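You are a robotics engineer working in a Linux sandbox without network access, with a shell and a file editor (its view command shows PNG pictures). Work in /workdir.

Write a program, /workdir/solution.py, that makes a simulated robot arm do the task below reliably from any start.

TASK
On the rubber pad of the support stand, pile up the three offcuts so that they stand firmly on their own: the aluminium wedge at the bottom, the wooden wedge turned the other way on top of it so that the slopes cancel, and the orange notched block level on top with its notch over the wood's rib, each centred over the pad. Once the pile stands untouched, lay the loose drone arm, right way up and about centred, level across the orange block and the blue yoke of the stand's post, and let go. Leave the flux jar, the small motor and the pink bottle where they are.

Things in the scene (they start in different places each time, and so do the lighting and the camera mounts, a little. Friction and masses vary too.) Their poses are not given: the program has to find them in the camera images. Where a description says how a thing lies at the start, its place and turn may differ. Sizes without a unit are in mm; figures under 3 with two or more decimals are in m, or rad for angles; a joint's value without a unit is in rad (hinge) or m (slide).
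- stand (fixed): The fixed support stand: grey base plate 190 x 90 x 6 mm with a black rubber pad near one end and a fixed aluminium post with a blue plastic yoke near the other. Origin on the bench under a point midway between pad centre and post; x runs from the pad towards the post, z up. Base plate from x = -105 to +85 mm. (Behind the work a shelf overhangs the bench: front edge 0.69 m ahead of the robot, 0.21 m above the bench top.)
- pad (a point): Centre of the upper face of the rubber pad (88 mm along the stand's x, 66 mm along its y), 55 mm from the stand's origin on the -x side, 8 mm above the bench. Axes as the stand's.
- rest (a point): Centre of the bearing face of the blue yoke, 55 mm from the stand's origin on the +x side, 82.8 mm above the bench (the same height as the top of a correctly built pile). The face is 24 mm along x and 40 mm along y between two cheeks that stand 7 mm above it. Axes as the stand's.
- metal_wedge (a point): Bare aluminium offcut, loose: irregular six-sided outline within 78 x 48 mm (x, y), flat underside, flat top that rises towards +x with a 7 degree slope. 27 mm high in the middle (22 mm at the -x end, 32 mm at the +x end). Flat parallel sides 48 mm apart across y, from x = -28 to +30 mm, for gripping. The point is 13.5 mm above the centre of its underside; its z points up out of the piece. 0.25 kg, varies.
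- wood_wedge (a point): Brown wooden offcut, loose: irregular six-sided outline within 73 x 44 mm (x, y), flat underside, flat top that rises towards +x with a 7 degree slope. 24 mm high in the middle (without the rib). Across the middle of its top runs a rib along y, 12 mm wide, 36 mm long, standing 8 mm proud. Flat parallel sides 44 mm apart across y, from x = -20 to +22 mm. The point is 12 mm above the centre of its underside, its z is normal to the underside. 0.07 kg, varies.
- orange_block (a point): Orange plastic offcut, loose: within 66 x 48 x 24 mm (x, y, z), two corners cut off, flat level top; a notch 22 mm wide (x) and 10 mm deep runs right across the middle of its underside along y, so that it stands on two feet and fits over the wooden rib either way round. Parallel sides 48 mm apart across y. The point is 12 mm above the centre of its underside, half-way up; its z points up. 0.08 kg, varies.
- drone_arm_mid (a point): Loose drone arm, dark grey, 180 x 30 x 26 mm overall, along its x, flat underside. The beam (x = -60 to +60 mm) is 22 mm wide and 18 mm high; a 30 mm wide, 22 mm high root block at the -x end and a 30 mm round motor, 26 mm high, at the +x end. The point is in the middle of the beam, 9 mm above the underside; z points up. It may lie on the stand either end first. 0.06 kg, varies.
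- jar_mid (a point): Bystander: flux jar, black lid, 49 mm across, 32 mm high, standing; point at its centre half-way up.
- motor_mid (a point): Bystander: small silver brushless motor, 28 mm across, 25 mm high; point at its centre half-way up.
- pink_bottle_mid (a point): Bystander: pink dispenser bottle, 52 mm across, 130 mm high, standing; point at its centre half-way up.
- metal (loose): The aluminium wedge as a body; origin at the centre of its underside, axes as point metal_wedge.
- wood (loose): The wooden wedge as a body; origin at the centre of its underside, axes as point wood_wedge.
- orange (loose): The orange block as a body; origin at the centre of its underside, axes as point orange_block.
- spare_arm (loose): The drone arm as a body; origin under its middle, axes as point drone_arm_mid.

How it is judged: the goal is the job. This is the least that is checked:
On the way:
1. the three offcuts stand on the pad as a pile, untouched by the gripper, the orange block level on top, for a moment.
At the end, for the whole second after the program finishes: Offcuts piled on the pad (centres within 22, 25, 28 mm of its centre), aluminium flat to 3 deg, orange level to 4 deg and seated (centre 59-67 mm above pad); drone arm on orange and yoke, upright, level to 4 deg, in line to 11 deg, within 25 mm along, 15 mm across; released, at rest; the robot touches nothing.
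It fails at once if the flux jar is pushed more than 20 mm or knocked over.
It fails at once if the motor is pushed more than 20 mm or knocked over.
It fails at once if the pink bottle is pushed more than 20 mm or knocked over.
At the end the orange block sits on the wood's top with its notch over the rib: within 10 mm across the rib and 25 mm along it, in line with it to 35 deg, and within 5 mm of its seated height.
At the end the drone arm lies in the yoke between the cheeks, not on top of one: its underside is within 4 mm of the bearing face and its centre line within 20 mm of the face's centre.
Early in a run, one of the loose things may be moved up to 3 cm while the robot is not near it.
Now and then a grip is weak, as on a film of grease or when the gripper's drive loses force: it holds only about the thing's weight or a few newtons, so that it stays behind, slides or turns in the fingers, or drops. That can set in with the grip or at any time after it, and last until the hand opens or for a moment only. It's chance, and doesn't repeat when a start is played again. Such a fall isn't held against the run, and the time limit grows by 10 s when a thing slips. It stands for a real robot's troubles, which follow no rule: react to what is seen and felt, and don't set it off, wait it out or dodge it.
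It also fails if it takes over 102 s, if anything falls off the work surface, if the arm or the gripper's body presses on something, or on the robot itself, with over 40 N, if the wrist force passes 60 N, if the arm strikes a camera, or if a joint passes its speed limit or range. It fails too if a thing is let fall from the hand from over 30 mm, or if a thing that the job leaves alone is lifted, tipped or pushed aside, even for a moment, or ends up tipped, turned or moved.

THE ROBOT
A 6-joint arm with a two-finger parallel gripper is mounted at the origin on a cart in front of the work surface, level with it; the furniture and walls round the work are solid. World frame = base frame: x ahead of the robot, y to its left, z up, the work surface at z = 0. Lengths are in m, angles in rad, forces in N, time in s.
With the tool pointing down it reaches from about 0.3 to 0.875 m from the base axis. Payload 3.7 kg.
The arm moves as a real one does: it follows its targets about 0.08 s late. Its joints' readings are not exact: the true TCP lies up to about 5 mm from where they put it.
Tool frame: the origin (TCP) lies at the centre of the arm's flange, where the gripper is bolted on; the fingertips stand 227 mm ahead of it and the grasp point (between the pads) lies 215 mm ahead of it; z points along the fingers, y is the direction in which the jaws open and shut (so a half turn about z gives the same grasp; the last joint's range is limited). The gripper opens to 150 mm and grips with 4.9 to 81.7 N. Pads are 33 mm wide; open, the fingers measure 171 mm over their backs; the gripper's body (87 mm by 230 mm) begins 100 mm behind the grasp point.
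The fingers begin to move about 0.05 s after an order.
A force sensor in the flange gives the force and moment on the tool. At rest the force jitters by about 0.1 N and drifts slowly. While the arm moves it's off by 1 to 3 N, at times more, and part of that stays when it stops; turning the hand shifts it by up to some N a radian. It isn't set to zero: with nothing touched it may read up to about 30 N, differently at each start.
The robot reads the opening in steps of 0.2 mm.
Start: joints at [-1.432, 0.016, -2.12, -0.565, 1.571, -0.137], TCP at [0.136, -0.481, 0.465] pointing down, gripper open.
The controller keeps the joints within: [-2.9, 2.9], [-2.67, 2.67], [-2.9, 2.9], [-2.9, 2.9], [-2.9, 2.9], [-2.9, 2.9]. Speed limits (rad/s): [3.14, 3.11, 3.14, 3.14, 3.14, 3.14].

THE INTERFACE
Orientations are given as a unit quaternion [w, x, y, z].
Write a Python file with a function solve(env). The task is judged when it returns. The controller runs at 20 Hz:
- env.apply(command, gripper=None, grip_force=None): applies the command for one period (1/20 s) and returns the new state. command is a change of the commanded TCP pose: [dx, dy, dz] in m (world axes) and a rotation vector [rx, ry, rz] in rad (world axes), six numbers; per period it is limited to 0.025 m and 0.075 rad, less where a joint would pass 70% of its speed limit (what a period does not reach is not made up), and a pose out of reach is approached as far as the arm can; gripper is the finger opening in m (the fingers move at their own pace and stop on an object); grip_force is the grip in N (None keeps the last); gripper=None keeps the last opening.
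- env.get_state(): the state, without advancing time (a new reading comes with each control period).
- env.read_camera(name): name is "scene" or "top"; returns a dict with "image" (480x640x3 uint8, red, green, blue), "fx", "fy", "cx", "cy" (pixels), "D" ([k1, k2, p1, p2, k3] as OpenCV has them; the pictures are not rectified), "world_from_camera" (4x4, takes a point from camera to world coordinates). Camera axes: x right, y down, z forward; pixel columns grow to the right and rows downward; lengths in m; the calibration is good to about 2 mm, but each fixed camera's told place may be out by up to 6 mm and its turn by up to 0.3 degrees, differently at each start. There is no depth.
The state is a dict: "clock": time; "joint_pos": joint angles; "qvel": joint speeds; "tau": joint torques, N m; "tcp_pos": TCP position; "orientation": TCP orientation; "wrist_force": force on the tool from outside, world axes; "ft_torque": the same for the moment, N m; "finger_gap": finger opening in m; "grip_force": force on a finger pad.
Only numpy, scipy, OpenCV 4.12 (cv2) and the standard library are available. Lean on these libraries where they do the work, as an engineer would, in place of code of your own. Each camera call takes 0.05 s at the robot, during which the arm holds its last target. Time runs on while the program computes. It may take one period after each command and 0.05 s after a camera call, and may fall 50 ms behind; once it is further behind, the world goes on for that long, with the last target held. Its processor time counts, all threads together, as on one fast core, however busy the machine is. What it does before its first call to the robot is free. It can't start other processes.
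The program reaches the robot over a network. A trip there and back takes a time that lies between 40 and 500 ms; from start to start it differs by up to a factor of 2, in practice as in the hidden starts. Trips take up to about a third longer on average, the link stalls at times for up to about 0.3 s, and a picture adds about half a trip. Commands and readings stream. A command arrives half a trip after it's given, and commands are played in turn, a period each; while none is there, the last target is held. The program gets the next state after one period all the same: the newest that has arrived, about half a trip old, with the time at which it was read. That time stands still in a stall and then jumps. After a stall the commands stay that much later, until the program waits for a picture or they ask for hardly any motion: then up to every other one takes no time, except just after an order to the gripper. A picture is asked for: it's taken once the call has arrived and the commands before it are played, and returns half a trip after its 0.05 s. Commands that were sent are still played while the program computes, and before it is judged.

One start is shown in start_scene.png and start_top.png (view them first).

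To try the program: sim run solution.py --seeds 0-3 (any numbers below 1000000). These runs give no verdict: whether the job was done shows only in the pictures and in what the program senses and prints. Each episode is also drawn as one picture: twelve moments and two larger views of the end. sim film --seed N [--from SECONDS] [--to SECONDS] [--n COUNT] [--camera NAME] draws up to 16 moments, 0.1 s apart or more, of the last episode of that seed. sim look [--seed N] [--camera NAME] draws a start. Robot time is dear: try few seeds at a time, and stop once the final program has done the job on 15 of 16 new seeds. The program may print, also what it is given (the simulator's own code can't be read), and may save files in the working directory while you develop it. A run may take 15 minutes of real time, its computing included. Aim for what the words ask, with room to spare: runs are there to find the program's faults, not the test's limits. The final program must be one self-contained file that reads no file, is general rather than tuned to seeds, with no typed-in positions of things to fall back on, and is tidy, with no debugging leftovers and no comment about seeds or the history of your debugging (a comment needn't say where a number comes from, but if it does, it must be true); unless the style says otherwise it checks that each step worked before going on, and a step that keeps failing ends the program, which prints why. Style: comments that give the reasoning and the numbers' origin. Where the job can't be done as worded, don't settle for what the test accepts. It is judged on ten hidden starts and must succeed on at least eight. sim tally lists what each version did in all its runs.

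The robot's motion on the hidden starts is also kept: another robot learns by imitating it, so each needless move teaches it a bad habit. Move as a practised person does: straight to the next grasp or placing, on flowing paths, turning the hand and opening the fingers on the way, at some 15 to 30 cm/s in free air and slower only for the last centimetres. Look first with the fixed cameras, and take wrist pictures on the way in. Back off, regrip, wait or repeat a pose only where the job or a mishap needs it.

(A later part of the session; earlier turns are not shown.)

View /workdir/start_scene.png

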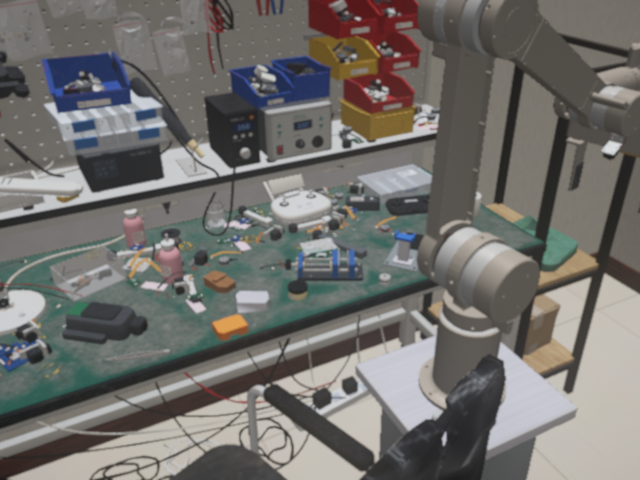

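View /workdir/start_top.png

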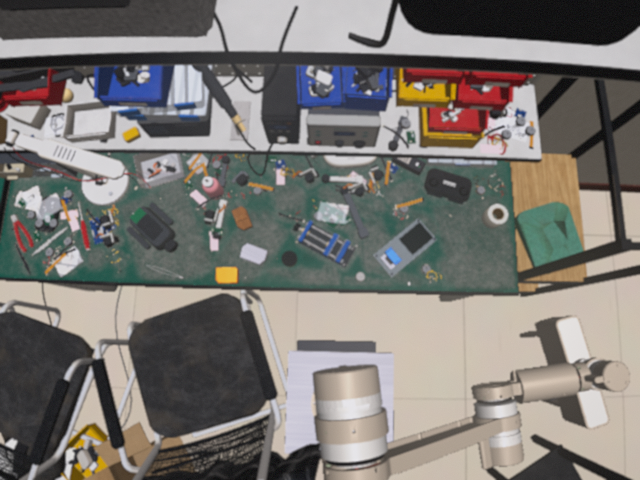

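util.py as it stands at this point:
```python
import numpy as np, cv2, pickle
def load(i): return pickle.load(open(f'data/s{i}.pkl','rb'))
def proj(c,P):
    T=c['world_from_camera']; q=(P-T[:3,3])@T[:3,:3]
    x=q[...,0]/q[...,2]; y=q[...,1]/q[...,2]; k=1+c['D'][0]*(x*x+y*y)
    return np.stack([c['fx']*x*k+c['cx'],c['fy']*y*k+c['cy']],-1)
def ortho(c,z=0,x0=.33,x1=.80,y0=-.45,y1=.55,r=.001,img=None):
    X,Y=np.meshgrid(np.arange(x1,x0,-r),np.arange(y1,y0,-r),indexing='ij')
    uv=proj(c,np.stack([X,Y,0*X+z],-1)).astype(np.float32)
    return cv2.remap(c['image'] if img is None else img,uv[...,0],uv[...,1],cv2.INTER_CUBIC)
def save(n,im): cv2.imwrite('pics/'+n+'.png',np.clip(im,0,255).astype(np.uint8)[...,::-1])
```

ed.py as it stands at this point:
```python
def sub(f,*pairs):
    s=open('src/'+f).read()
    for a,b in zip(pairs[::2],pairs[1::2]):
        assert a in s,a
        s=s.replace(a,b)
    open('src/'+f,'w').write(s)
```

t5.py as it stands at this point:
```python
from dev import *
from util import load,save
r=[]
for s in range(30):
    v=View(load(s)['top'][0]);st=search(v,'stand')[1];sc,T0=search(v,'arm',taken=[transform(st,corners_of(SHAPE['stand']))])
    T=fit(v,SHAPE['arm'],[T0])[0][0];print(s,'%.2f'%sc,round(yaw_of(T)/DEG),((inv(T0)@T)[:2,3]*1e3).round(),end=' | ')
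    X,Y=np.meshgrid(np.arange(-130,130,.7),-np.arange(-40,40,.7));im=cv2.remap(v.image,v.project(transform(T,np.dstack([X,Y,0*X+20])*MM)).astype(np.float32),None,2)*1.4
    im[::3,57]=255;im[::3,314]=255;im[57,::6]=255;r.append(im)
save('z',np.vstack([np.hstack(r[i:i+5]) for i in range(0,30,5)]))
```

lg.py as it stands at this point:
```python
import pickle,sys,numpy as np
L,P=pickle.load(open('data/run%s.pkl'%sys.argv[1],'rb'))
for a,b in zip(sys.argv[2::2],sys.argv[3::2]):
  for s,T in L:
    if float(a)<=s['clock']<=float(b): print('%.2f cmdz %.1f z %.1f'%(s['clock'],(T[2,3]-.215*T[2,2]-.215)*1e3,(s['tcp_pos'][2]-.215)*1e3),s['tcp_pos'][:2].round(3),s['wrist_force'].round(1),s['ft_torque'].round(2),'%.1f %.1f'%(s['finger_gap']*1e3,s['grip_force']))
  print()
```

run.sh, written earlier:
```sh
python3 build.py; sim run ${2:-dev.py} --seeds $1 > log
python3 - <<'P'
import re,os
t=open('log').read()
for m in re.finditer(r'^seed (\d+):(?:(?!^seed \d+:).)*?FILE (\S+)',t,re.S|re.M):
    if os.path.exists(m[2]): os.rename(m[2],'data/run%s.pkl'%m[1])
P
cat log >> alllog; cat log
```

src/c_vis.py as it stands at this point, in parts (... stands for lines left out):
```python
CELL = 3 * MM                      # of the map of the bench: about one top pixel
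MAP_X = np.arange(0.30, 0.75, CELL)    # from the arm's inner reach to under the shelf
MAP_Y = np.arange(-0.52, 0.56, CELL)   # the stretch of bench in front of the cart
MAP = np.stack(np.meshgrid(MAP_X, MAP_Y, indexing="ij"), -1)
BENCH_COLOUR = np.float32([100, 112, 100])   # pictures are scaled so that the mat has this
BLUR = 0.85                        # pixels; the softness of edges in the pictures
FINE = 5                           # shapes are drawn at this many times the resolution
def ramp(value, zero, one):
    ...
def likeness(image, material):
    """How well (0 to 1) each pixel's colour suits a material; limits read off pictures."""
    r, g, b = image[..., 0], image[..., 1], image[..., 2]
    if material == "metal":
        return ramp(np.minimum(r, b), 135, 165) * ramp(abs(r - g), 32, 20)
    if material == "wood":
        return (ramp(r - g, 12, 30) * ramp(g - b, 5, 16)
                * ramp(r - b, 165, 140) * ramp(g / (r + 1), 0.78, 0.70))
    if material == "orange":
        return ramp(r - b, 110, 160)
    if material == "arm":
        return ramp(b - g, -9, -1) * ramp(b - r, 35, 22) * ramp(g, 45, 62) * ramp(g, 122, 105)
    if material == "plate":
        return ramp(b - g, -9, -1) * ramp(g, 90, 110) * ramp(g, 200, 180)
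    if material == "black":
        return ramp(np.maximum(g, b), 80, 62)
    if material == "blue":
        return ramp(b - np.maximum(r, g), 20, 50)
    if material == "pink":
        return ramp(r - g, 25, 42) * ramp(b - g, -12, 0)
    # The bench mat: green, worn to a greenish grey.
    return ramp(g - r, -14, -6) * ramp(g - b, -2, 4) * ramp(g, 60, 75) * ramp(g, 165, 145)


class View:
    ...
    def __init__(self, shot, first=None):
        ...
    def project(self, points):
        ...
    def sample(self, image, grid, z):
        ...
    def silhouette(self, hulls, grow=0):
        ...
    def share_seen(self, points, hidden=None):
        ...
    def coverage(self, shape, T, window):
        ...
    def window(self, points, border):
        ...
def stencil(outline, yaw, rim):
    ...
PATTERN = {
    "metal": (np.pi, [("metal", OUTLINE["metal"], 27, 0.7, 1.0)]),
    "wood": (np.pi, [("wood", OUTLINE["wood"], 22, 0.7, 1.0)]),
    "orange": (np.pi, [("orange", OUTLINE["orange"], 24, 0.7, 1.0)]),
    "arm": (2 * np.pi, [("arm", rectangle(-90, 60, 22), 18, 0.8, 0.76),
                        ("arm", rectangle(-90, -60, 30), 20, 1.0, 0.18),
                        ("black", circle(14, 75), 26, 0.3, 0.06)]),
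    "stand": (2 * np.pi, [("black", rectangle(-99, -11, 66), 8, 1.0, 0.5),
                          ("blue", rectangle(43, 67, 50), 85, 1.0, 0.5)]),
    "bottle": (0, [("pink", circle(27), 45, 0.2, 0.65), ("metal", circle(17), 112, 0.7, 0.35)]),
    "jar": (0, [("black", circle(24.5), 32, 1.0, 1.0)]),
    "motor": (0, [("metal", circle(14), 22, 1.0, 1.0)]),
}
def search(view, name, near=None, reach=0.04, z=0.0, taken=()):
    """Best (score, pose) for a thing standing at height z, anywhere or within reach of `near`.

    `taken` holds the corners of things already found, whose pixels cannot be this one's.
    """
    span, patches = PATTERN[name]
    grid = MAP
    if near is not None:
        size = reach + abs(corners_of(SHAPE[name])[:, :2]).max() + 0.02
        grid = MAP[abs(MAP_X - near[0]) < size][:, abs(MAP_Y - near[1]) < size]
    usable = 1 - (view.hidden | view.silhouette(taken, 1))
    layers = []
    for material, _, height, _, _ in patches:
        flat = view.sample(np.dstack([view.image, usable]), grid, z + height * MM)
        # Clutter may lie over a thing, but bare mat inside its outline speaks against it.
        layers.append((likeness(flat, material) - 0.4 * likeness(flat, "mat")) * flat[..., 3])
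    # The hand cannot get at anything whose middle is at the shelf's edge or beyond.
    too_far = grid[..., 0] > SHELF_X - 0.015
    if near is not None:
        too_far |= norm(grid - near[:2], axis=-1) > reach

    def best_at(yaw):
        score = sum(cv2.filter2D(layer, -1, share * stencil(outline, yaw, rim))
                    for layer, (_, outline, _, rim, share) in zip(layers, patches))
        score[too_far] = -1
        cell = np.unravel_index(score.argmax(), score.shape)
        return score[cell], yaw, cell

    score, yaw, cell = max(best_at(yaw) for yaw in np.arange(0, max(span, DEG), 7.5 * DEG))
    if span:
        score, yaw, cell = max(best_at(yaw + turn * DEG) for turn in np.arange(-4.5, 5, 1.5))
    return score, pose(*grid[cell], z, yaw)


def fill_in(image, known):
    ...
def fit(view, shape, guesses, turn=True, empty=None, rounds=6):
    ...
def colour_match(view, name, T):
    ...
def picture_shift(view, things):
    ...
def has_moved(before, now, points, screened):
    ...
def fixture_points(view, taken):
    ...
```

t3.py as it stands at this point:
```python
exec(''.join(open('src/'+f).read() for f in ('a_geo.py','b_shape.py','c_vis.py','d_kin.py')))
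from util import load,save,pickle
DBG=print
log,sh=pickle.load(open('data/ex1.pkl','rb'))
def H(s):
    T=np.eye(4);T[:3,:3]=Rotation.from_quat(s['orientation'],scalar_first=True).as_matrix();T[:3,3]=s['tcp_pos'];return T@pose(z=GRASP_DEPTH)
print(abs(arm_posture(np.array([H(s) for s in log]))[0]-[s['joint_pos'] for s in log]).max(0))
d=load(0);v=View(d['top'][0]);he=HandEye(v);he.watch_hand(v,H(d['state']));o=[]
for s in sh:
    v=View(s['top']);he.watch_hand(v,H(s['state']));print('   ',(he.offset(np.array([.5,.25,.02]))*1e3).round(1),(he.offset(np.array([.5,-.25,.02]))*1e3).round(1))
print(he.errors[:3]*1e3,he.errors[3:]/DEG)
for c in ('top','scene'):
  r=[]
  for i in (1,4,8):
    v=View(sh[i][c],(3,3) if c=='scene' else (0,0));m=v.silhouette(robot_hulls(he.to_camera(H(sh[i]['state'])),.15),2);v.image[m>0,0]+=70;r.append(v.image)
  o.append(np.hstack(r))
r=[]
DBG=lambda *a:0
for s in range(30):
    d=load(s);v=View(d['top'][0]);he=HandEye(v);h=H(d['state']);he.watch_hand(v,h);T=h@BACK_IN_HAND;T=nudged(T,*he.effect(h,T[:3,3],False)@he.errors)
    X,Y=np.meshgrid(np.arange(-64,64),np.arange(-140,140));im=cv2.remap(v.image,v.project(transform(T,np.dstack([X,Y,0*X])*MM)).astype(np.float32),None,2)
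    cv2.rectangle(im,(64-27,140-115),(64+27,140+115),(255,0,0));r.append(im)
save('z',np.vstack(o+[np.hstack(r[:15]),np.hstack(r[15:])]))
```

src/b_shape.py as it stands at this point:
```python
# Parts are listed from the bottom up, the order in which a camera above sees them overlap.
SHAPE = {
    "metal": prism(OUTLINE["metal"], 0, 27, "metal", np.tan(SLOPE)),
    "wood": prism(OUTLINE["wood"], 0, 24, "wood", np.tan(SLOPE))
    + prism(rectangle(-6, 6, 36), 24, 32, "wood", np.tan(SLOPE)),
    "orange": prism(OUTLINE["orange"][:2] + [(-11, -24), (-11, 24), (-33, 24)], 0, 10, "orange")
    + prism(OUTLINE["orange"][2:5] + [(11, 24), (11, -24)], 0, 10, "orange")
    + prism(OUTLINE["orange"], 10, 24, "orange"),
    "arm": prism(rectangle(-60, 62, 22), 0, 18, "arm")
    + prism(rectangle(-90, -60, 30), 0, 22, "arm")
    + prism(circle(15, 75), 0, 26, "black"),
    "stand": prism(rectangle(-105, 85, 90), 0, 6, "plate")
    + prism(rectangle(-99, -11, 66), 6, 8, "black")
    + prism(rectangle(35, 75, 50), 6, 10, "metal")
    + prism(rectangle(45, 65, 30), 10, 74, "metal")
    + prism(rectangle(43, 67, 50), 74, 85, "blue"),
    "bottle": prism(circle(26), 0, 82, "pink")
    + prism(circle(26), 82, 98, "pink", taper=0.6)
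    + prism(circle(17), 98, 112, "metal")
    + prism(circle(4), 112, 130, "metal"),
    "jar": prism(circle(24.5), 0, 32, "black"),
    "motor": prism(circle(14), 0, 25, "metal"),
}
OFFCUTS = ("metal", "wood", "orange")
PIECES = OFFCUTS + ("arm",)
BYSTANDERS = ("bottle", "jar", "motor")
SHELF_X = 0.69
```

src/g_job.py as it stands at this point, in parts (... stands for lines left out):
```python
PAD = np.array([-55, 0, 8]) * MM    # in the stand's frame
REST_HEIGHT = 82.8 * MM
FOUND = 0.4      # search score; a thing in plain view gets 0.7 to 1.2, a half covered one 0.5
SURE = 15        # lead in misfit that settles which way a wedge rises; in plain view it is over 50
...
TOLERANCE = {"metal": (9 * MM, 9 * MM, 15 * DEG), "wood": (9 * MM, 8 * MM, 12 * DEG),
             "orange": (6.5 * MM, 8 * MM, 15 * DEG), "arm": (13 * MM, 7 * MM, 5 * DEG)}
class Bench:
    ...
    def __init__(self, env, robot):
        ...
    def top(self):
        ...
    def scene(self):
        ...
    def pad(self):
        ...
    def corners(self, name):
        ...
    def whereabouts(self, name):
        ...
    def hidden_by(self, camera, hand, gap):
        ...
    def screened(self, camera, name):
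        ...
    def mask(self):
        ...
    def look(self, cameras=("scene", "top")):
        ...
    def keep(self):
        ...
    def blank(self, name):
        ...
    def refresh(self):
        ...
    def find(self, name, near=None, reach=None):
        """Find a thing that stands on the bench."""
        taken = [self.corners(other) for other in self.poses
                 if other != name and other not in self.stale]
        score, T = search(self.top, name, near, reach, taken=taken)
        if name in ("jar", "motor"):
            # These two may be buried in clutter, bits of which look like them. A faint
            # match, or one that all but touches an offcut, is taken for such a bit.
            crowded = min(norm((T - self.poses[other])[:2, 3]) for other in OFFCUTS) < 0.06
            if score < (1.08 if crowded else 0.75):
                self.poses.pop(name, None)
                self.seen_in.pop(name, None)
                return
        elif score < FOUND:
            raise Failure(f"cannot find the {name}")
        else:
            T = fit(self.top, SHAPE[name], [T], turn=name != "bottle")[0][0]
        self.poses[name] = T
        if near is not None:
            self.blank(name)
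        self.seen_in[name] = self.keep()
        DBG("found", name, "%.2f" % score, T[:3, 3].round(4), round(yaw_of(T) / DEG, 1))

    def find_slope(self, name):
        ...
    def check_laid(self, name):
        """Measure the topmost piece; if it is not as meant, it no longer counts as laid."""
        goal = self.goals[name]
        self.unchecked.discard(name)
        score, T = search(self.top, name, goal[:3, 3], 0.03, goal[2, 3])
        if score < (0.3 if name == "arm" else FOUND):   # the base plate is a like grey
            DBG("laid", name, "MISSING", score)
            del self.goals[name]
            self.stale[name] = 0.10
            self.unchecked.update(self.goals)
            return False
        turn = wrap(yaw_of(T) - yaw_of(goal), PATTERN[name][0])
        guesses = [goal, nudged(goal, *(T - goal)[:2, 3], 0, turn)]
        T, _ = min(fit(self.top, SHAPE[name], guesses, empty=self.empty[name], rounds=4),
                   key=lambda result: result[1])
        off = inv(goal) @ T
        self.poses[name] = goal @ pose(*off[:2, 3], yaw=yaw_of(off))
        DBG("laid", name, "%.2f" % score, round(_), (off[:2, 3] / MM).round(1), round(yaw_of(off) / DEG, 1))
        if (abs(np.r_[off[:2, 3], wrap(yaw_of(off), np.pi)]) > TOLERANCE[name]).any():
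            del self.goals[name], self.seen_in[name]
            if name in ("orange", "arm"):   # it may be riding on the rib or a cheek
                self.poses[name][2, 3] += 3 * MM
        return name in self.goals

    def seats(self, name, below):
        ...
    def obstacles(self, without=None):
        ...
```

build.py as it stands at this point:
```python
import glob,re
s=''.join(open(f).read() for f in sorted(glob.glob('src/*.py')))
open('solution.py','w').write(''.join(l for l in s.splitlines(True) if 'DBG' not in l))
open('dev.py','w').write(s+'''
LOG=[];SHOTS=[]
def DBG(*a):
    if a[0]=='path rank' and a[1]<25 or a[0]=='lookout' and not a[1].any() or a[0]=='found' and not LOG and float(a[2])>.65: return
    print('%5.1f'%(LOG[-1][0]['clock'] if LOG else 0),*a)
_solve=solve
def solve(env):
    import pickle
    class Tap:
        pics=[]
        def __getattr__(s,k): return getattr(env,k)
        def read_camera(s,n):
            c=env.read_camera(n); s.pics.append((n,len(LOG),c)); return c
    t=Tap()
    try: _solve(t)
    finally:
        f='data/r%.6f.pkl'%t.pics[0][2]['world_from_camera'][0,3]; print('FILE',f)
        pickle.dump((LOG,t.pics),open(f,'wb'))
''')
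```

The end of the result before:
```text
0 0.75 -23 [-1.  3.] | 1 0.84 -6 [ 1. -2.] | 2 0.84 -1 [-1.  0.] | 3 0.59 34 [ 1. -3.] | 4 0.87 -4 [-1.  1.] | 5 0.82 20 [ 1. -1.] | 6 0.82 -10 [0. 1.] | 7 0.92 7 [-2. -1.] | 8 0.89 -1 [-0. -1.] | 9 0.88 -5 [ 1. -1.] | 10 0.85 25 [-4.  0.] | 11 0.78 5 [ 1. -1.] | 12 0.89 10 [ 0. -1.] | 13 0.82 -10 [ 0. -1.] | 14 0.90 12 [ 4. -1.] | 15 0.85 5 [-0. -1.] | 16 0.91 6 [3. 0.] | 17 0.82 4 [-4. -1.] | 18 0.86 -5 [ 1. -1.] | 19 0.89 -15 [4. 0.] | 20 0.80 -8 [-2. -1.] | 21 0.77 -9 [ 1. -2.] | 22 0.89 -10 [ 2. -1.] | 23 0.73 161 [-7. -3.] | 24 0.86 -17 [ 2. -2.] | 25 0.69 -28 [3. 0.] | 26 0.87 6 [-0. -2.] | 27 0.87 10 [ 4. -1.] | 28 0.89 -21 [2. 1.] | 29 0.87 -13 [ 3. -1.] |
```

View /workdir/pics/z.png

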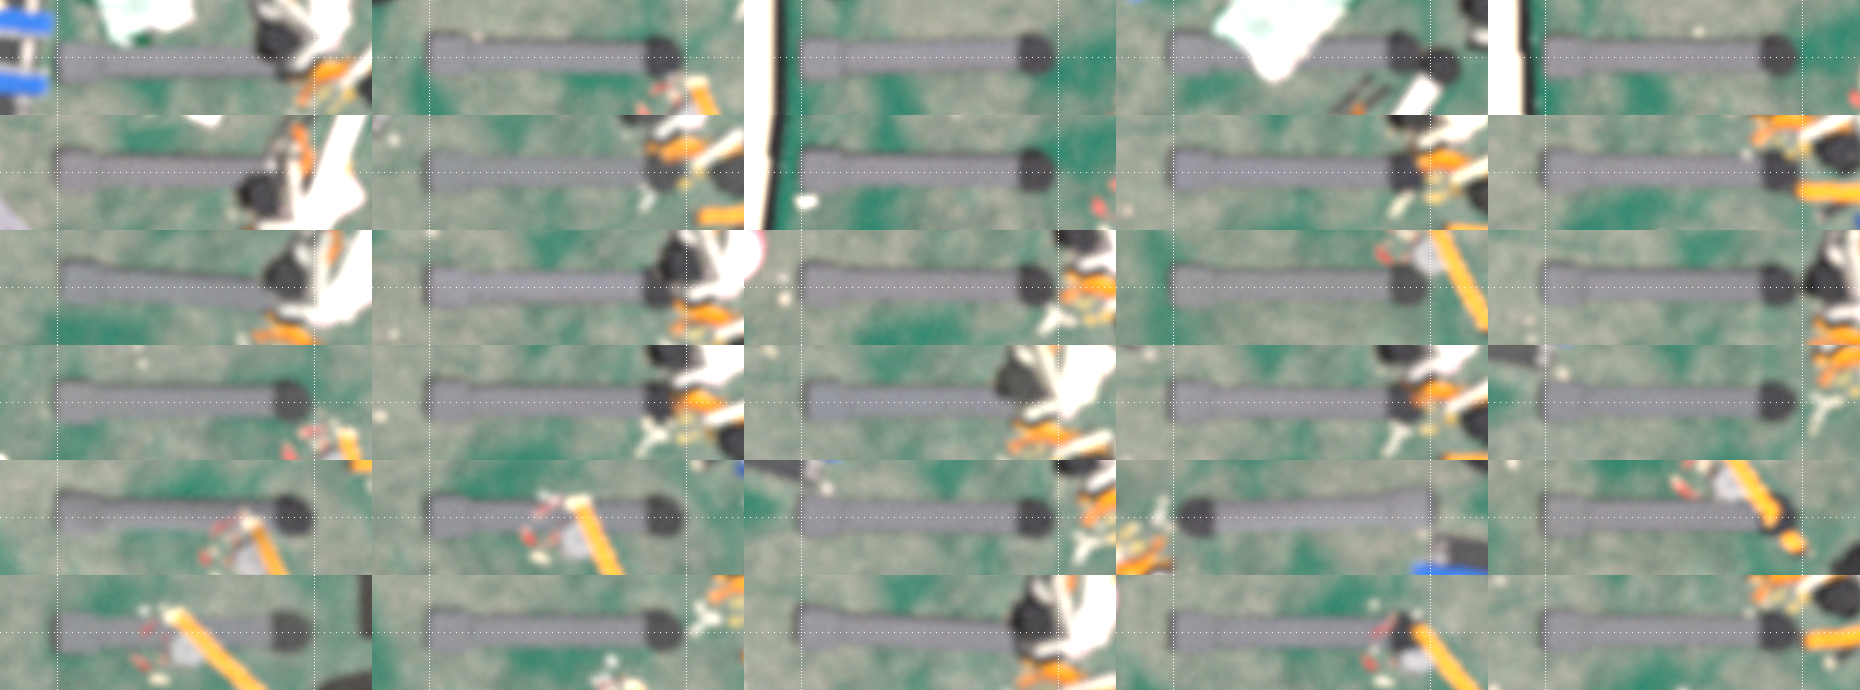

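```bash
cd /workdir; export OMP_NUM_THREADS=1 OPENBLAS_NUM_THREADS=1; cat > t6.py <<'E'
from dev import *
from util import load,pickle
res=pickle.load(open('data/res.pkl','rb'))
for n,P in (('arm',[(x,0,18) for x in range(-40,40,4)]),('metal',[(x,y,27) for x in range(-25,26,5) for y in(-12,0,12)]),('wood',[(x,y,24) for x in range(-25,26,5) for y in(-12,0,12)]),('orange',[(x,0,24) for x in range(-20,20,4)]),('stand',[(0,y,6) for y in range(-30,30,4)])):
    C=[]
    for s in range(30):
        if n=='arm' and s==3: continue
        v=View(load(s)['top'][0]);uv=np.rint(v.project(transform(res[s][n],np.array(P)*MM))).astype(int);C.append(np.median(v.image[uv[:,1],uv[:,0]],0))
    r,g,b=np.array(C).T
    print(n,{k:np.percentile(x,[0,10,50,90,100]).round(2 if k=='g/r' else 0).tolist() for k,x in {'g':g,'b-g':b-g,'r-g':r-g,'r-b':r-b,'g/r':g/r}.items()})
E
python3 t6.py
```

```text
arm {'g': [104.0, 107.0, 109.0, 111.0, 117.0], 'b-g': [1.0, 2.0, 3.0, 5.0, 5.0], 'r-g': [-1.0, -0.0, 1.0, 2.0, 11.0], 'r-b': [-5.0, -4.0, -3.0, -1.0, 10.0], 'g/r': [0.91, 0.98, 0.99, 1.0, 1.01]}
metal {'g': [195.0, 206.0, 223.0, 235.0, 248.0], 'b-g': [-7.0, -2.0, -0.0, 5.0, 9.0], 'r-g': [-7.0, -5.0, 4.0, 9.0, 15.0], 'r-b': [-15.0, -7.0, 4.0, 10.0, 14.0], 'g/r': [0.94, 0.96, 0.98, 1.02, 1.03]}
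wood {'g': [105.0, 111.0, 119.0, 128.0, 130.0], 'b-g': [-57.0, -53.0, -49.0, -43.0, -38.0], 'r-g': [46.0, 54.0, 64.0, 68.0, 69.0], 'r-b': [85.0, 98.0, 113.0, 121.0, 124.0], 'g/r': [0.64, 0.64, 0.65, 0.69, 0.72]}
orange {'g': [126.0, 134.0, 153.0, 191.0, 197.0], 'b-g': [-155.0, -144.0, -123.0, -104.0, -93.0], 'r-g': [57.0, 75.0, 100.0, 116.0, 122.0], 'r-b': [186.0, 198.0, 225.0, 244.0, 247.0], 'g/r': [0.52, 0.54, 0.61, 0.71, 0.78]}
stand {'g': [139.0, 142.0, 149.0, 163.0, 167.0], 'b-g': [-3.0, 1.0, 4.0, 8.0, 12.0], 'r-g': [-11.0, -9.0, -2.0, 3.0, 6.0], 'r-b': [-18.0, -12.0, -6.0, -2.0, 1.0], 'g/r': [0.96, 0.98, 1.01, 1.06, 1.07]}
```

```bash
cd /workdir; export OMP_NUM_THREADS=1 OPENBLAS_NUM_THREADS=1; python3 - <<'E'
from ed import sub
sub('c_vis.py','ramp(b - g, -9, -1) * ramp(b - r, 35, 22) * ramp(g, 45, 62) * ramp(g, 122, 105)','ramp(b - g, -8, -1) * ramp(b - r, 30, 18) * ramp(g, 55, 75) * ramp(g, 137, 123)','0.78, 0.70','0.82, 0.75')
sub('b_shape.py','OFFCUTS = (','''# The drone arm's black motor is left out of fits: black clutter next to it would pull them off.
DRAWING = {**SHAPE, "arm": [face for face in SHAPE["arm"] if face[2] == "arm"]}
OFFCUTS = (''')
sub('g_job.py','fit(self.top, SHAPE[name], [T], turn','fit(self.top, DRAWING[name], [T], turn','fit(self.top, SHAPE[name], guesses','fit(self.top, DRAWING[name], guesses')
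E
sed -i "s/fit(v,SHAPE/fit(v,DRAWING/" t5.py; python3 build.py; python3 t5.py
```

View /workdir/pics/z.png

```text
0 0.89 -25 [-1.  1.] | 1 0.98 -6 [-0. -2.] | 2 1.00 0 [-2.  1.] | 3 0.72 32 [-2. -4.] | 4 0.99 -5 [-3.  0.] | 5 0.91 20 [ 2. -0.] | 6 0.91 -10 [-0.  1.] | 7 1.03 6 [-2. -1.] | 8 0.98 -1 [-1. -2.] | 9 1.01 -5 [ 0. -1.] | 10 0.92 21 [-3. -4.] | 11 1.03 5 [-1. -0.] | 12 1.01 9 [-0. -2.] | 13 0.94 -10 [-1. -1.] | 14 1.00 11 [ 2. -1.] | 15 0.97 4 [-1. -1.] | 16 1.00 5 [-1.  0.] | 17 0.91 1 [ 1. -3.] | 18 0.99 -6 [ 0. -2.] | 19 0.97 -14 [-1.  0.] | 20 0.89 -9 [-1. -2.] | 21 0.85 -8 [-0.  1.] | 22 0.99 -11 [ 1. -1.] | 23 0.98 -15 [1. 2.] | 24 0.94 -18 [ 1. -3.] | 25 0.75 -26 [-1.  1.] | 26 0.96 6 [-1. -2.] | 27 0.98 6 [ 0. -3.] | 28 0.97 -22 [2. 1.] | 29 0.98 -13 [-1. -1.] |
```

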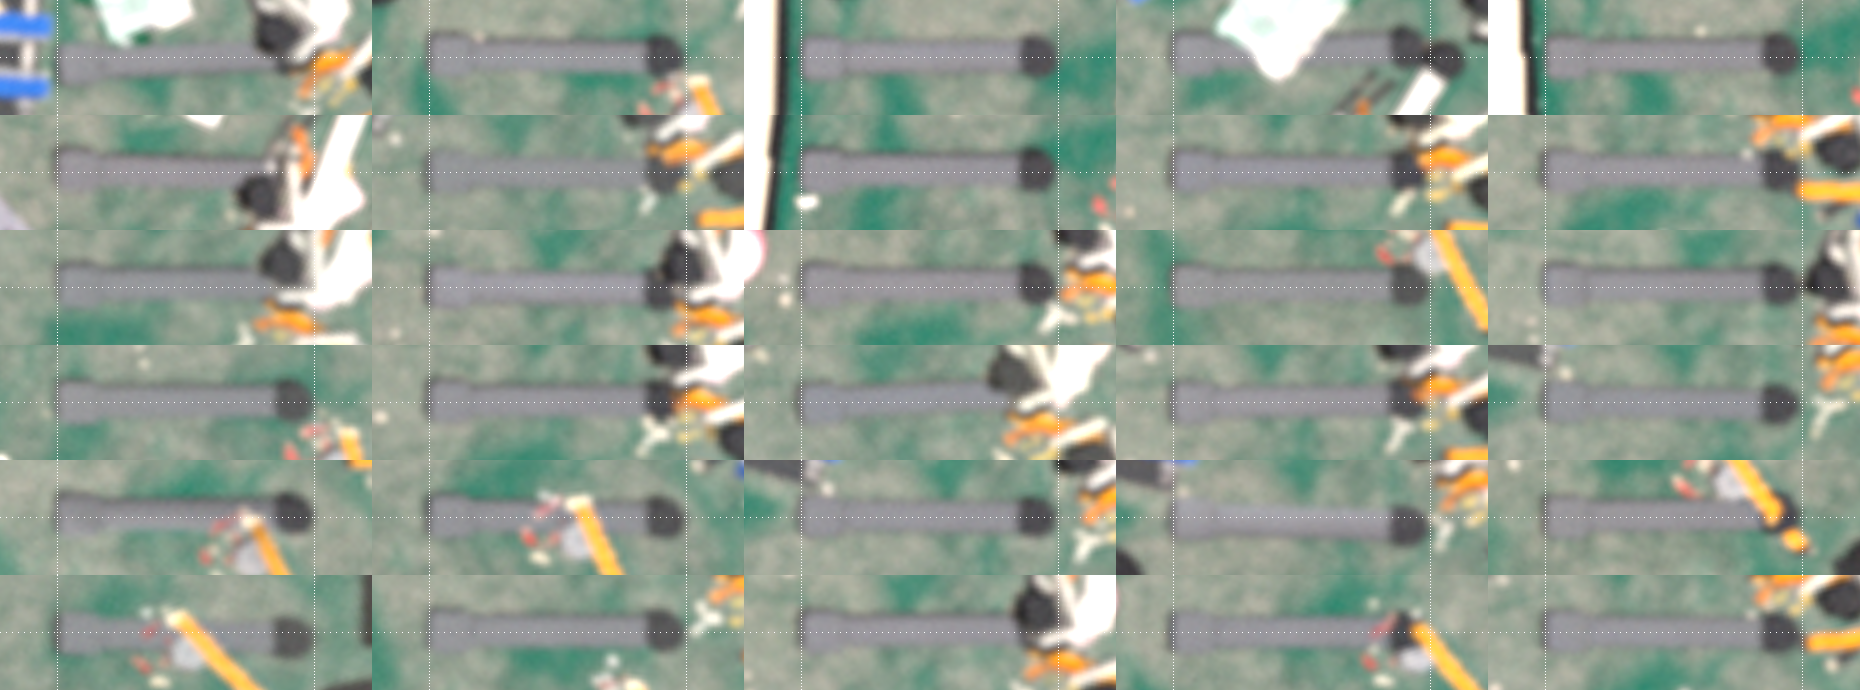

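```bash
cd /workdir; export OMP_NUM_THREADS=1 OPENBLAS_NUM_THREADS=1; python3 - <<'E'
from ed import sub
sub('b_shape.py','''# The drone arm's black motor is left out of fits: black clutter next to it would pull them off.
DRAWING = {**SHAPE, "arm": [face for face in SHAPE["arm"] if face[2] == "arm"]}
''','')
sub('g_job.py','DRAWING','SHAPE','''        else:
            T = fit(self.top, SHAPE[name], [T], turn''','''        elif name != "arm":   # which is as bright as the mat, so that only its hue tells
            T = fit(self.top, SHAPE[name], [T], turn''')
sub('c_vis.py','''        return score[cell], yaw, cell
''','''        summit = np.maximum(score - score[cell] + 0.1, 0) * (norm(grid - grid[cell], axis=-1) < 0.007)
        return score[cell], yaw, tuple(np.average(grid.reshape(-1, 2), 0, summit.ravel()))
''','score, yaw, cell = max','score, yaw, xy = max','pose(*grid[cell], z, yaw)','pose(*xy, z, yaw)',
'''        cell = np.unravel_index(score.argmax(), score.shape)
        summit = np.maximum(score - score[cell] + 0.1, 0) * (norm(grid - grid[cell], axis=-1) < 0.007)
        return score[cell], yaw, tuple(np.average(grid.reshape(-1, 2), 0, summit.ravel()))
''','''        cell = np.unravel_index(score.argmax(), score.shape)
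        about = tuple(slice(max(i - 1, 0), i + 2) for i in cell)
        summit = np.maximum(score[about] - score[cell] + 0.1, 0)   # its centre lies between cells
        return score[cell], yaw, tuple(np.average(grid[about].reshape(-1, 2), 0, summit.ravel()))
''')
s=open('build.py').read()
s=s.replace("if a[0]=='path rank'","if a[0]=='learn' and a[3]<6 or a[0]=='choose' and a[2].split()[5]=='0' and a[2].split()[3] in('48','44','22') or a[0]=='carried' and not a[1] and a[4]==15 or a[0]=='picked' and abs(float(a[2]))<1 and a[3]>=14 or a[0]=='slope' and not LOG and np.ptp(a[2])>40 or a[0]=='path rank'")
open('build.py','w').write(s)
E
sed -i 's/; cat log$/; grep -v -e FILE -e "printed:" log | sed "s\/(forces smoothed.*limit)\/\/"/' run.sh; bash run.sh 1; bash run.sh 7-18
```

```text
seed 1: ran (44.61 s, 1.68 s of it while the program computed)
  peaks : {'wrist_N': 10.04, 'joint_speed': 0.52}
     14.2 touch metal -0.8
     18.1 laid metal 0.98 52 [-1.5 -1.2] 0.1
     23.6 touch wood 0.7
     27.2 laid wood 1.04 50 [-1.2  0.9] 0.8
     32.7 touch orange 0.5
     33.0 lookout [-0.1  -0.04  0.05]
     35.2 laid orange 0.97 72 [-1.7 -1.7] -0.2
     40.6 touch arm 1.0
     41.2 lookout [-0.1  -0.04  0.05]
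     43.0 laid arm 0.70 167 [-1.5 -2.4] 0.1
    Done: the pile stands and the drone arm lies across it and the yoke.
seed 1 drawn, picture: /workdir/pics/film_40_1.png
1 run
seed 7: ran (45.14 s, 3.59 s of it while the program computed)
  peaks : {'wrist_N': 15.15, 'joint_speed': 0.36}
      7.8 MOVED arm [True, True]
      7.8 found arm 1.03 [ 0.4652 -0.1632  0.    ] 7.5
     13.9 touch metal 0.6
     14.5 choose wood cost 1.16 w 44 lean 12 pile 0
     17.6 laid metal 1.01 57 [-1.3 -3.5] 1.0
     17.6 choose wood cost 1.01 w 44 lean 12 pile 1
     23.5 touch wood 0.5
     27.4 laid wood 1.04 49 [-1.8  1.2] 0.3
     33.4 touch orange 0.5
     33.8 lookout [-0.1  -0.04  0.05]
     36.0 laid orange 1.04 92 [ 1.  -1.8] -0.1
     41.0 touch arm 0.9
     41.6 lookout [-0.1  -0.04  0.05]
     43.4 laid arm 0.68 185 [-1.5 -2.1] 1.2
    Done: the pile stands and the drone arm lies across it and the yoke.
seed 8: stopped at 10.50 s: the arm or the gripper's body pressed on something with over 40 N (gripper body/arm wrist3 on iron_lead_c0) (10.5 s, 2.07 s of it while the program computed)
  peaks : {'wrist_N': 44.83, 'joint_speed': 0.3}
      0.0 found bottle 0.62 [0.353  0.2881 0.    ] 0.0
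      0.0 choose metal cost 2.55 w 76 lean 12 pile -180
      6.9 MOVED metal [True, None]
      6.9 choose metal cost 2.38 w 76 lean 12 pile -180
      6.9 lookout [-0.05  0.12  0.05]
      8.8 found metal 1.17 [0.5777 0.2989 0.    ] 159.8
      8.8 slope metal [241.  84.] -24
      8.8 choose metal cost 3.47 w 76 lean 22 pile -180
    At 10.4 s the hand ran into something.
     10.4 choose metal cost 3.16 w 76 lean 22 pile -180
     10.4 lookout [-0.05 -0.08  0.05]
seed 9: ran (42.66 s, 2.34 s of it while the program computed)
  peaks : {'wrist_N': 14.61, 'joint_speed': 0.41}
      6.3 MOVED wood [True, True]
      6.3 found wood 0.95 [0.5824 0.2167 0.    ] 110.0
      6.3 slope wood [62. 53.] -72
      6.3 choose metal cost 4.22 w 76 lean 0 pile -180
     12.6 touch metal 2.0
     13.0 choose wood cost 1.77 w 71 lean 12 pile 0
     15.8 laid metal 0.97 44 [-1.1 -1.8] 1.7
     15.8 choose wood cost 1.44 w 71 lean 12 pile 2
     20.7 touch wood 0.6
     21.1 choose orange cost 0.78 w 66 lean 0 pile -178
     24.8 laid wood 1.00 72 [ 0.9 -0.2] -0.1
     24.8 choose orange cost 0.61 w 66 lean 0 pile -178
     31.2 touch orange 0.7
     31.6 lookout [-0.05  0.    0.05]
     33.6 laid orange 1.00 66 [-1.5 -0.9] 0.2
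     38.7 touch arm 1.0
     39.3 lookout [-0.1  -0.08  0.  ]
     41.0 laid arm 0.69 174 [-0.9 -0.9] 0.5
    Done: the pile stands and the drone arm lies across it and the yoke.
seed 10: ran (44.58 s, 2.47 s of it while the program computed)
  peaks : {'wrist_N': 18.39, 'joint_speed': 0.46}
      0.0 found bottle 0.64 [ 0.3623 -0.0796  0.    ] 0.0
      6.6 MOVED arm [True, True]
      6.6 found arm 1.00 [ 0.576  -0.0733  0.    ] 22.5
     12.7 touch metal 0.7
     17.3 laid metal 1.00 52 [-0.9  0.9] 0.0
     23.1 touch wood 0.8
     27.1 laid wood 1.04 79 [ 0.  -0.4] 2.9
     33.1 touch orange 0.6
     35.8 laid orange 0.98 60 [-1.   0.4] -0.5
     40.8 touch arm 0.8
     41.3 lookout [ 0.   -0.08  0.05]
     43.0 laid arm 0.68 141 [3.8 0. ] -0.6
    Done: the pile stands and the drone arm lies across it and the yoke.
seed 11: ran (51.22 s, 2.48 s of it while the program computed)
  peaks : {'wrist_N': 12.05, 'joint_speed': 0.57}
      7.2 MOVED metal [True, True]
      7.2 lookout [-0.1   0.04  0.05]
      8.9 found metal 1.06 [0.5458 0.341  0.    ] 125.8
      8.9 slope metal [210. 153.] -59
     11.9 carried dropped [0.551 0.311 0.105] gap -47.5 0
    At 11.9 s the metal slipped from the fingers.
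     11.9 lookout [-0.1   0.08  0.  ]
     13.5 found metal 1.04 [0.5434 0.3403 0.    ] 125.4
     13.5 slope metal [249. 167.] -60
     20.3 touch metal 0.8
     20.7 choose wood cost 1.32 w 71 lean 0 pile -0
     24.6 laid metal 1.02 52 [ 0.8 -1.2] 0.7
     24.6 choose wood cost 1.18 w 71 lean 0 pile 1
     30.4 touch wood 0.7
     30.7 choose orange cost 2.60 w 48 lean 22 pile -179
     34.1 laid wood 1.04 90 [-1.7 -0.3] 2.4
     34.1 choose orange cost 2.36 w 48 lean 22 pile -177
     40.4 touch orange -0.1
     43.0 laid orange 0.99 60 [ 0.2 -0.6] -0.3
     47.9 touch arm 0.7
     48.3 lookout [ 0.   -0.08  0.  ]
     49.7 laid arm 0.68 123 [ 1.7 -0.8] -0.4
    Done: the pile stands and the drone arm lies across it and the yoke.
seed 12: ran (44.96 s, 2.0 s of it while the program computed)
  peaks : {'wrist_N': 11.14, 'joint_speed': 0.33}
      6.2 MOVED wood [True, True]
     11.8 touch metal 0.3
     12.2 lookout [ 0.   -0.2   0.05]
     16.4 laid metal 0.96 49 [ 0.  -0.7] 0.3
     16.4 found wood 0.97 [0.5804 0.4519 0.    ] 172.9
     16.4 slope wood [297. 224.] -9
     23.8 touch wood 0.7
     27.6 laid wood 1.04 97 [-0.4  0.8] 3.0
     34.0 touch orange 0.7
     36.8 laid orange 0.98 72 [0.7 1.2] -0.4
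     41.5 touch arm 0.6
     41.9 lookout [ 0.   -0.08  0.05]
     43.3 laid arm 0.68 138 [ 1.6 -0.5] -0.1
    Done: the pile stands and the drone arm lies across it and the yoke.
seed 13: ran (46.54 s, 2.9 s of it while the program computed)
  peaks : {'wrist_N': 11.51, 'joint_speed': 0.48}
      6.4 MOVED arm [True, True]
      6.4 found arm 0.94 [ 0.5277 -0.2128  0.    ] -10.5
     12.6 touch metal 0.5
     13.0 choose wood cost 2.63 w 44 lean 30 pile 0
     16.6 laid metal 1.05 23 [-0.2 -1.7] 0.2
     16.6 choose wood cost 2.15 w 44 lean 30 pile 0
     22.3 touch wood 1.1
     27.3 laid wood 1.08 46 [-3.8  1.1] 1.0
     34.3 touch orange 0.6
     34.7 lookout [0.   0.04 0.05]
     36.8 laid orange 1.05 53 [-0.9 -1.5] -0.3
     43.1 touch arm None
     43.5 lookout [-0.05 -0.08  0.05]
     45.0 laid arm 0.69 148 [-0.8 -1.2] 0.0
    Done: the pile stands and the drone arm lies across it and the yoke.
seed 14: ran (48.6 s, 3.38 s of it while the program computed)
  peaks : {'wrist_N': 16.46, 'joint_speed': 0.36}
      0.0 choose metal cost 2.13 w 48 lean 12 pile 165
      7.2 MOVED arm [True, True]
      7.2 found arm 1.00 [ 0.528 -0.061  0.   ] 12.0
      7.2 choose metal cost 1.77 w 48 lean 12 pile 165
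     12.7 touch metal 0.6
     16.6 laid metal 0.99 46 [ 0.4 -2.7] 0.3
     18.9 carried dropped [0.481 0.31  0.088] gap -43.5 0
    At 18.9 s the wood slipped from the fingers.
     18.9 lookout [-0.1   0.08  0.  ]
     20.7 laid metal 0.99 45 [ 0.4 -2.7] 0.3
     20.7 found wood 1.08 [0.4692 0.3573 0.    ] 112.1
     20.7 slope wood [116.  70.] -71
     26.7 touch wood 0.6
     31.0 laid wood 0.98 44 [-0.5  1.3] -0.1
     36.8 touch orange 0.3
     37.4 lookout [0.   0.08 0.05]
     39.5 laid orange 1.03 72 [-1.  -2.4] -0.1
     44.5 touch arm 0.6
     45.1 lookout [-0.1  -0.08  0.  ]
     47.0 laid arm 0.71 126 [-0.1 -3.2] 0.8
    Done: the pile stands and the drone arm lies across it and the yoke.
seed 15: ran (47.37 s, 2.58 s of it while the program computed)
  peaks : {'wrist_N': 11.35, 'joint_speed': 0.39}
      0.0 found bottle 0.65 [ 0.3815 -0.058   0.    ] 0.0
      7.2 MOVED wood [True, None]
      7.2 lookout [-0.05  0.16  0.05]
      9.1 found wood 1.17 [0.4626 0.2574 0.    ] 66.3
      9.1 slope wood [ 83. 168.] 66
     15.9 touch metal 0.7
     20.0 laid metal 1.05 30 [-0.2 -1.3] 0.4
     25.7 touch wood 0.4
     30.0 laid wood 1.06 83 [-1.9  0.9] 2.5
     36.5 touch orange 0.4
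     36.9 lookout [0.   0.04 0.05]
     39.0 laid orange 1.00 69 [-0.1  1.6] -0.6
     44.0 touch arm 0.6
     44.3 lookout [ 0.   -0.08  0.  ]
     45.7 laid arm 0.64 118 [ 1.6 -1.2] -0.4
    Done: the pile stands and the drone arm lies across it and the yoke.
seed 16: ran (43.47 s, 2.71 s of it while the program computed)
  peaks : {'wrist_N': 17.56, 'joint_speed': 0.5}
      6.6 MOVED metal [True, None]
      6.6 lookout [-0.05  0.08  0.05]
      8.4 found metal 1.12 [0.4356 0.2743 0.    ] 78.1
      8.4 slope metal [129. 243.] 78
     14.1 touch metal 0.7
     18.1 laid metal 0.92 37 [-0.4  2.9] -0.0
     23.7 touch wood 0.5
     24.1 choose orange cost 0.86 w 66 lean 0 pile -0
     26.9 laid wood 1.00 71 [ 0.1 -1.2] 1.5
     26.9 choose orange cost 0.79 w 66 lean 0 pile 1
     32.4 touch orange 0.7
     35.3 laid orange 0.98 71 [-1.6  2.8] -0.5
     39.9 touch arm 0.6
     40.3 lookout [ 0.   -0.12  0.  ]
     41.9 laid arm 0.67 152 [ 1.4 -1. ] -1.4
    Done: the pile stands and the drone arm lies across it and the yoke.
seed 17: ran (42.56 s, 2.9 s of it while the program computed)
  peaks : {'wrist_N': 21.72, 'joint_speed': 0.57}
      0.0 found bottle 0.58 [ 0.381  -0.0673  0.    ] 0.0
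      0.0 choose metal cost 2.05 w 76 lean 0 pile 0
      7.7 MOVED orange [True, True]
      7.7 found orange 1.06 [0.6137 0.1894 0.    ] 107.6
      7.7 choose metal cost 2.46 w 76 lean 0 pile 0
     13.3 touch metal 0.8
     17.0 laid metal 0.93 41 [-0.7  1.3] 0.6
     22.1 touch wood 0.5
     22.5 choose orange cost 1.36 w 66 lean 12 pile 1
     25.6 laid wood 0.99 57 [-1.  -0.6] 1.6
     25.6 choose orange cost 1.14 w 66 lean 12 pile 2
     31.1 touch orange 1.2
     31.6 learn [-2.4 -0.7] [ 2.6 -1.1] 8.8
     34.3 laid orange 0.97 60 [-0.9  1.8] -0.5
     38.5 touch arm 3.9
     39.1 lookout [ 0.   -0.12  0.  ]
     40.9 laid arm 0.68 135 [ 2.7 -0.9] -1.2
    Done: the pile stands and the drone arm lies across it and the yoke.
seed 18: ran (45.58 s, 2.68 s of it while the program computed)
  peaks : {'wrist_N': 19.02, 'joint_speed': 0.45}
      0.0 slope wood [45. 82.] 58
      7.3 MOVED arm [True, True]
      7.3 found arm 0.96 [ 0.5905 -0.0784  0.    ] -4.5
     14.0 touch metal 0.5
     14.5 choose wood cost 1.74 w 71 lean 0 pile 0
     18.2 laid metal 0.98 62 [-1.5 -0.7] 0.3
     18.2 choose wood cost 1.68 w 71 lean 0 pile 0
     23.5 touch wood 3.7
     27.9 laid wood 1.01 86 [-1.7  2.5] 1.9
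     34.5 touch orange 0.6
     37.1 laid orange 0.98 73 [0.2 1.2] -0.4
     41.8 touch arm 0.9
     42.4 lookout [ 0.   -0.08  0.  ]
     44.0 laid arm 0.71 126 [ 5.3 -0.6] -0.2
    Done: the pile stands and the drone arm lies across it and the yoke.
seed 7 drawn, picture: /workdir/pics/film_52_7.png
seed 8 drawn, picture: /workdir/pics/film_52_8.png
seed 9 drawn, picture: /workdir/pics/film_52_9.png
seed 10 drawn, picture: /workdir/pics/film_52_10.png
seed 11 drawn, picture: /workdir/pics/film_52_11.png
seed 12 drawn, picture: /workdir/pics/film_52_12.png
seed 13 drawn, picture: /workdir/pics/film_52_13.png
seed 14 drawn, picture: /workdir/pics/film_52_14.png
seed 15 drawn, picture: /workdir/pics/film_52_15.png
seed 16 drawn, picture: /workdir/pics/film_52_16.png
seed 17 drawn, picture: /workdir/pics/film_52_17.png
seed 18 drawn, picture: /workdir/pics/film_52_18.png
12 run
```

```bash
cd /workdir; python3 lg.py 8 10.15 10.6; cat > t7.py <<'E'
from dev import *
from util import load,pickle,save
L,P=pickle.load(open('data/run8.pkl','rb'))
def H(s):
    T=np.eye(4);T[:3,:3]=Rotation.from_quat(s['orientation'],scalar_first=True).as_matrix();T[:3,3]=s['tcp_pos'];return T@pose(z=GRASP_DEPTH)
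h=H(L[-2][0]);print(h.round(3));print(transform(h,box_corners(hand_boxes(.09)[0])).round(3));print(transform(h,box_corners(hand_boxes(.09)[1])).round(3))
d=load(8);a=View(d['top'][0]);b=View(d['scene'][0]);b.centre+=(1,-2)
A=cv2.resize(a.image[60:200,190:320],None,fx=7,fy=7,interpolation=2);B=cv2.resize(b.image[110:250,150:280],None,fx=7,fy=7,interpolation=2)
for z in (.17,.21):
  for v,im,o in((a,A,(190,60)),(b,B,(150,110))):
    for p in v.project(np.array([(.69,y,z) for y in np.arange(.1,.45,.05)])): cv2.circle(im,tuple(((p-o)*7+3).astype(int)),3,(255,0,255*(z<.2)),-1)
save('z',np.hstack([A,B]))
E
python3 t7.py
```

View /workdir/pics/z.png

```text
10.18 cmdz 13.9 z 32.6 [0.545 0.216] [-1.8  1.6  2.8] [-0.43  0.09  0.02] 94.0 0.0
10.22 cmdz 11.9 z 27.5 [0.545 0.217] [-1.5  1.2  1.8] [-0.43  0.13  0.05] 94.0 0.0
10.27 cmdz 10.3 z 22.7 [0.546 0.218] [-10.   -4.6   6.9] [-0.97  0.53 -0.58] 94.0 0.0
10.32 cmdz 9.0 z 18.8 [0.546 0.219] [-22.5 -13.9  12.7] [-1.68  0.95 -1.38] 94.0 0.0
10.38 cmdz 16.4 z 16.2 [0.547 0.22 ] [-28.4 -18.   15.7] [-2.02  1.19 -1.75] 94.0 0.0
10.42 cmdz 23.8 z 14.3 [0.547 0.221] [-32.5 -19.8  17.1] [-2.2   1.42 -1.94] 94.0 0.0

[[-0.305 -0.945  0.12   0.572]
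 [-0.878  0.328  0.349  0.295]
 [-0.37   0.001 -0.929  0.031]
 [ 0.     0.     0.     1.   ]]
[[0.663 0.206 0.241]
 [0.677 0.246 0.134]
 [0.446 0.282 0.241]
 [0.46  0.322 0.134]
 [0.647 0.159 0.221]
 [0.661 0.199 0.114]
 [0.43  0.234 0.221]
 [0.443 0.274 0.114]]
[[0.59  0.29  0.193]
 [0.596 0.307 0.146]
 [0.556 0.301 0.193]
 [0.562 0.319 0.146]
 [0.58  0.261 0.181]
 [0.586 0.278 0.134]
 [0.546 0.272 0.181]
 [0.552 0.29  0.134]]
```

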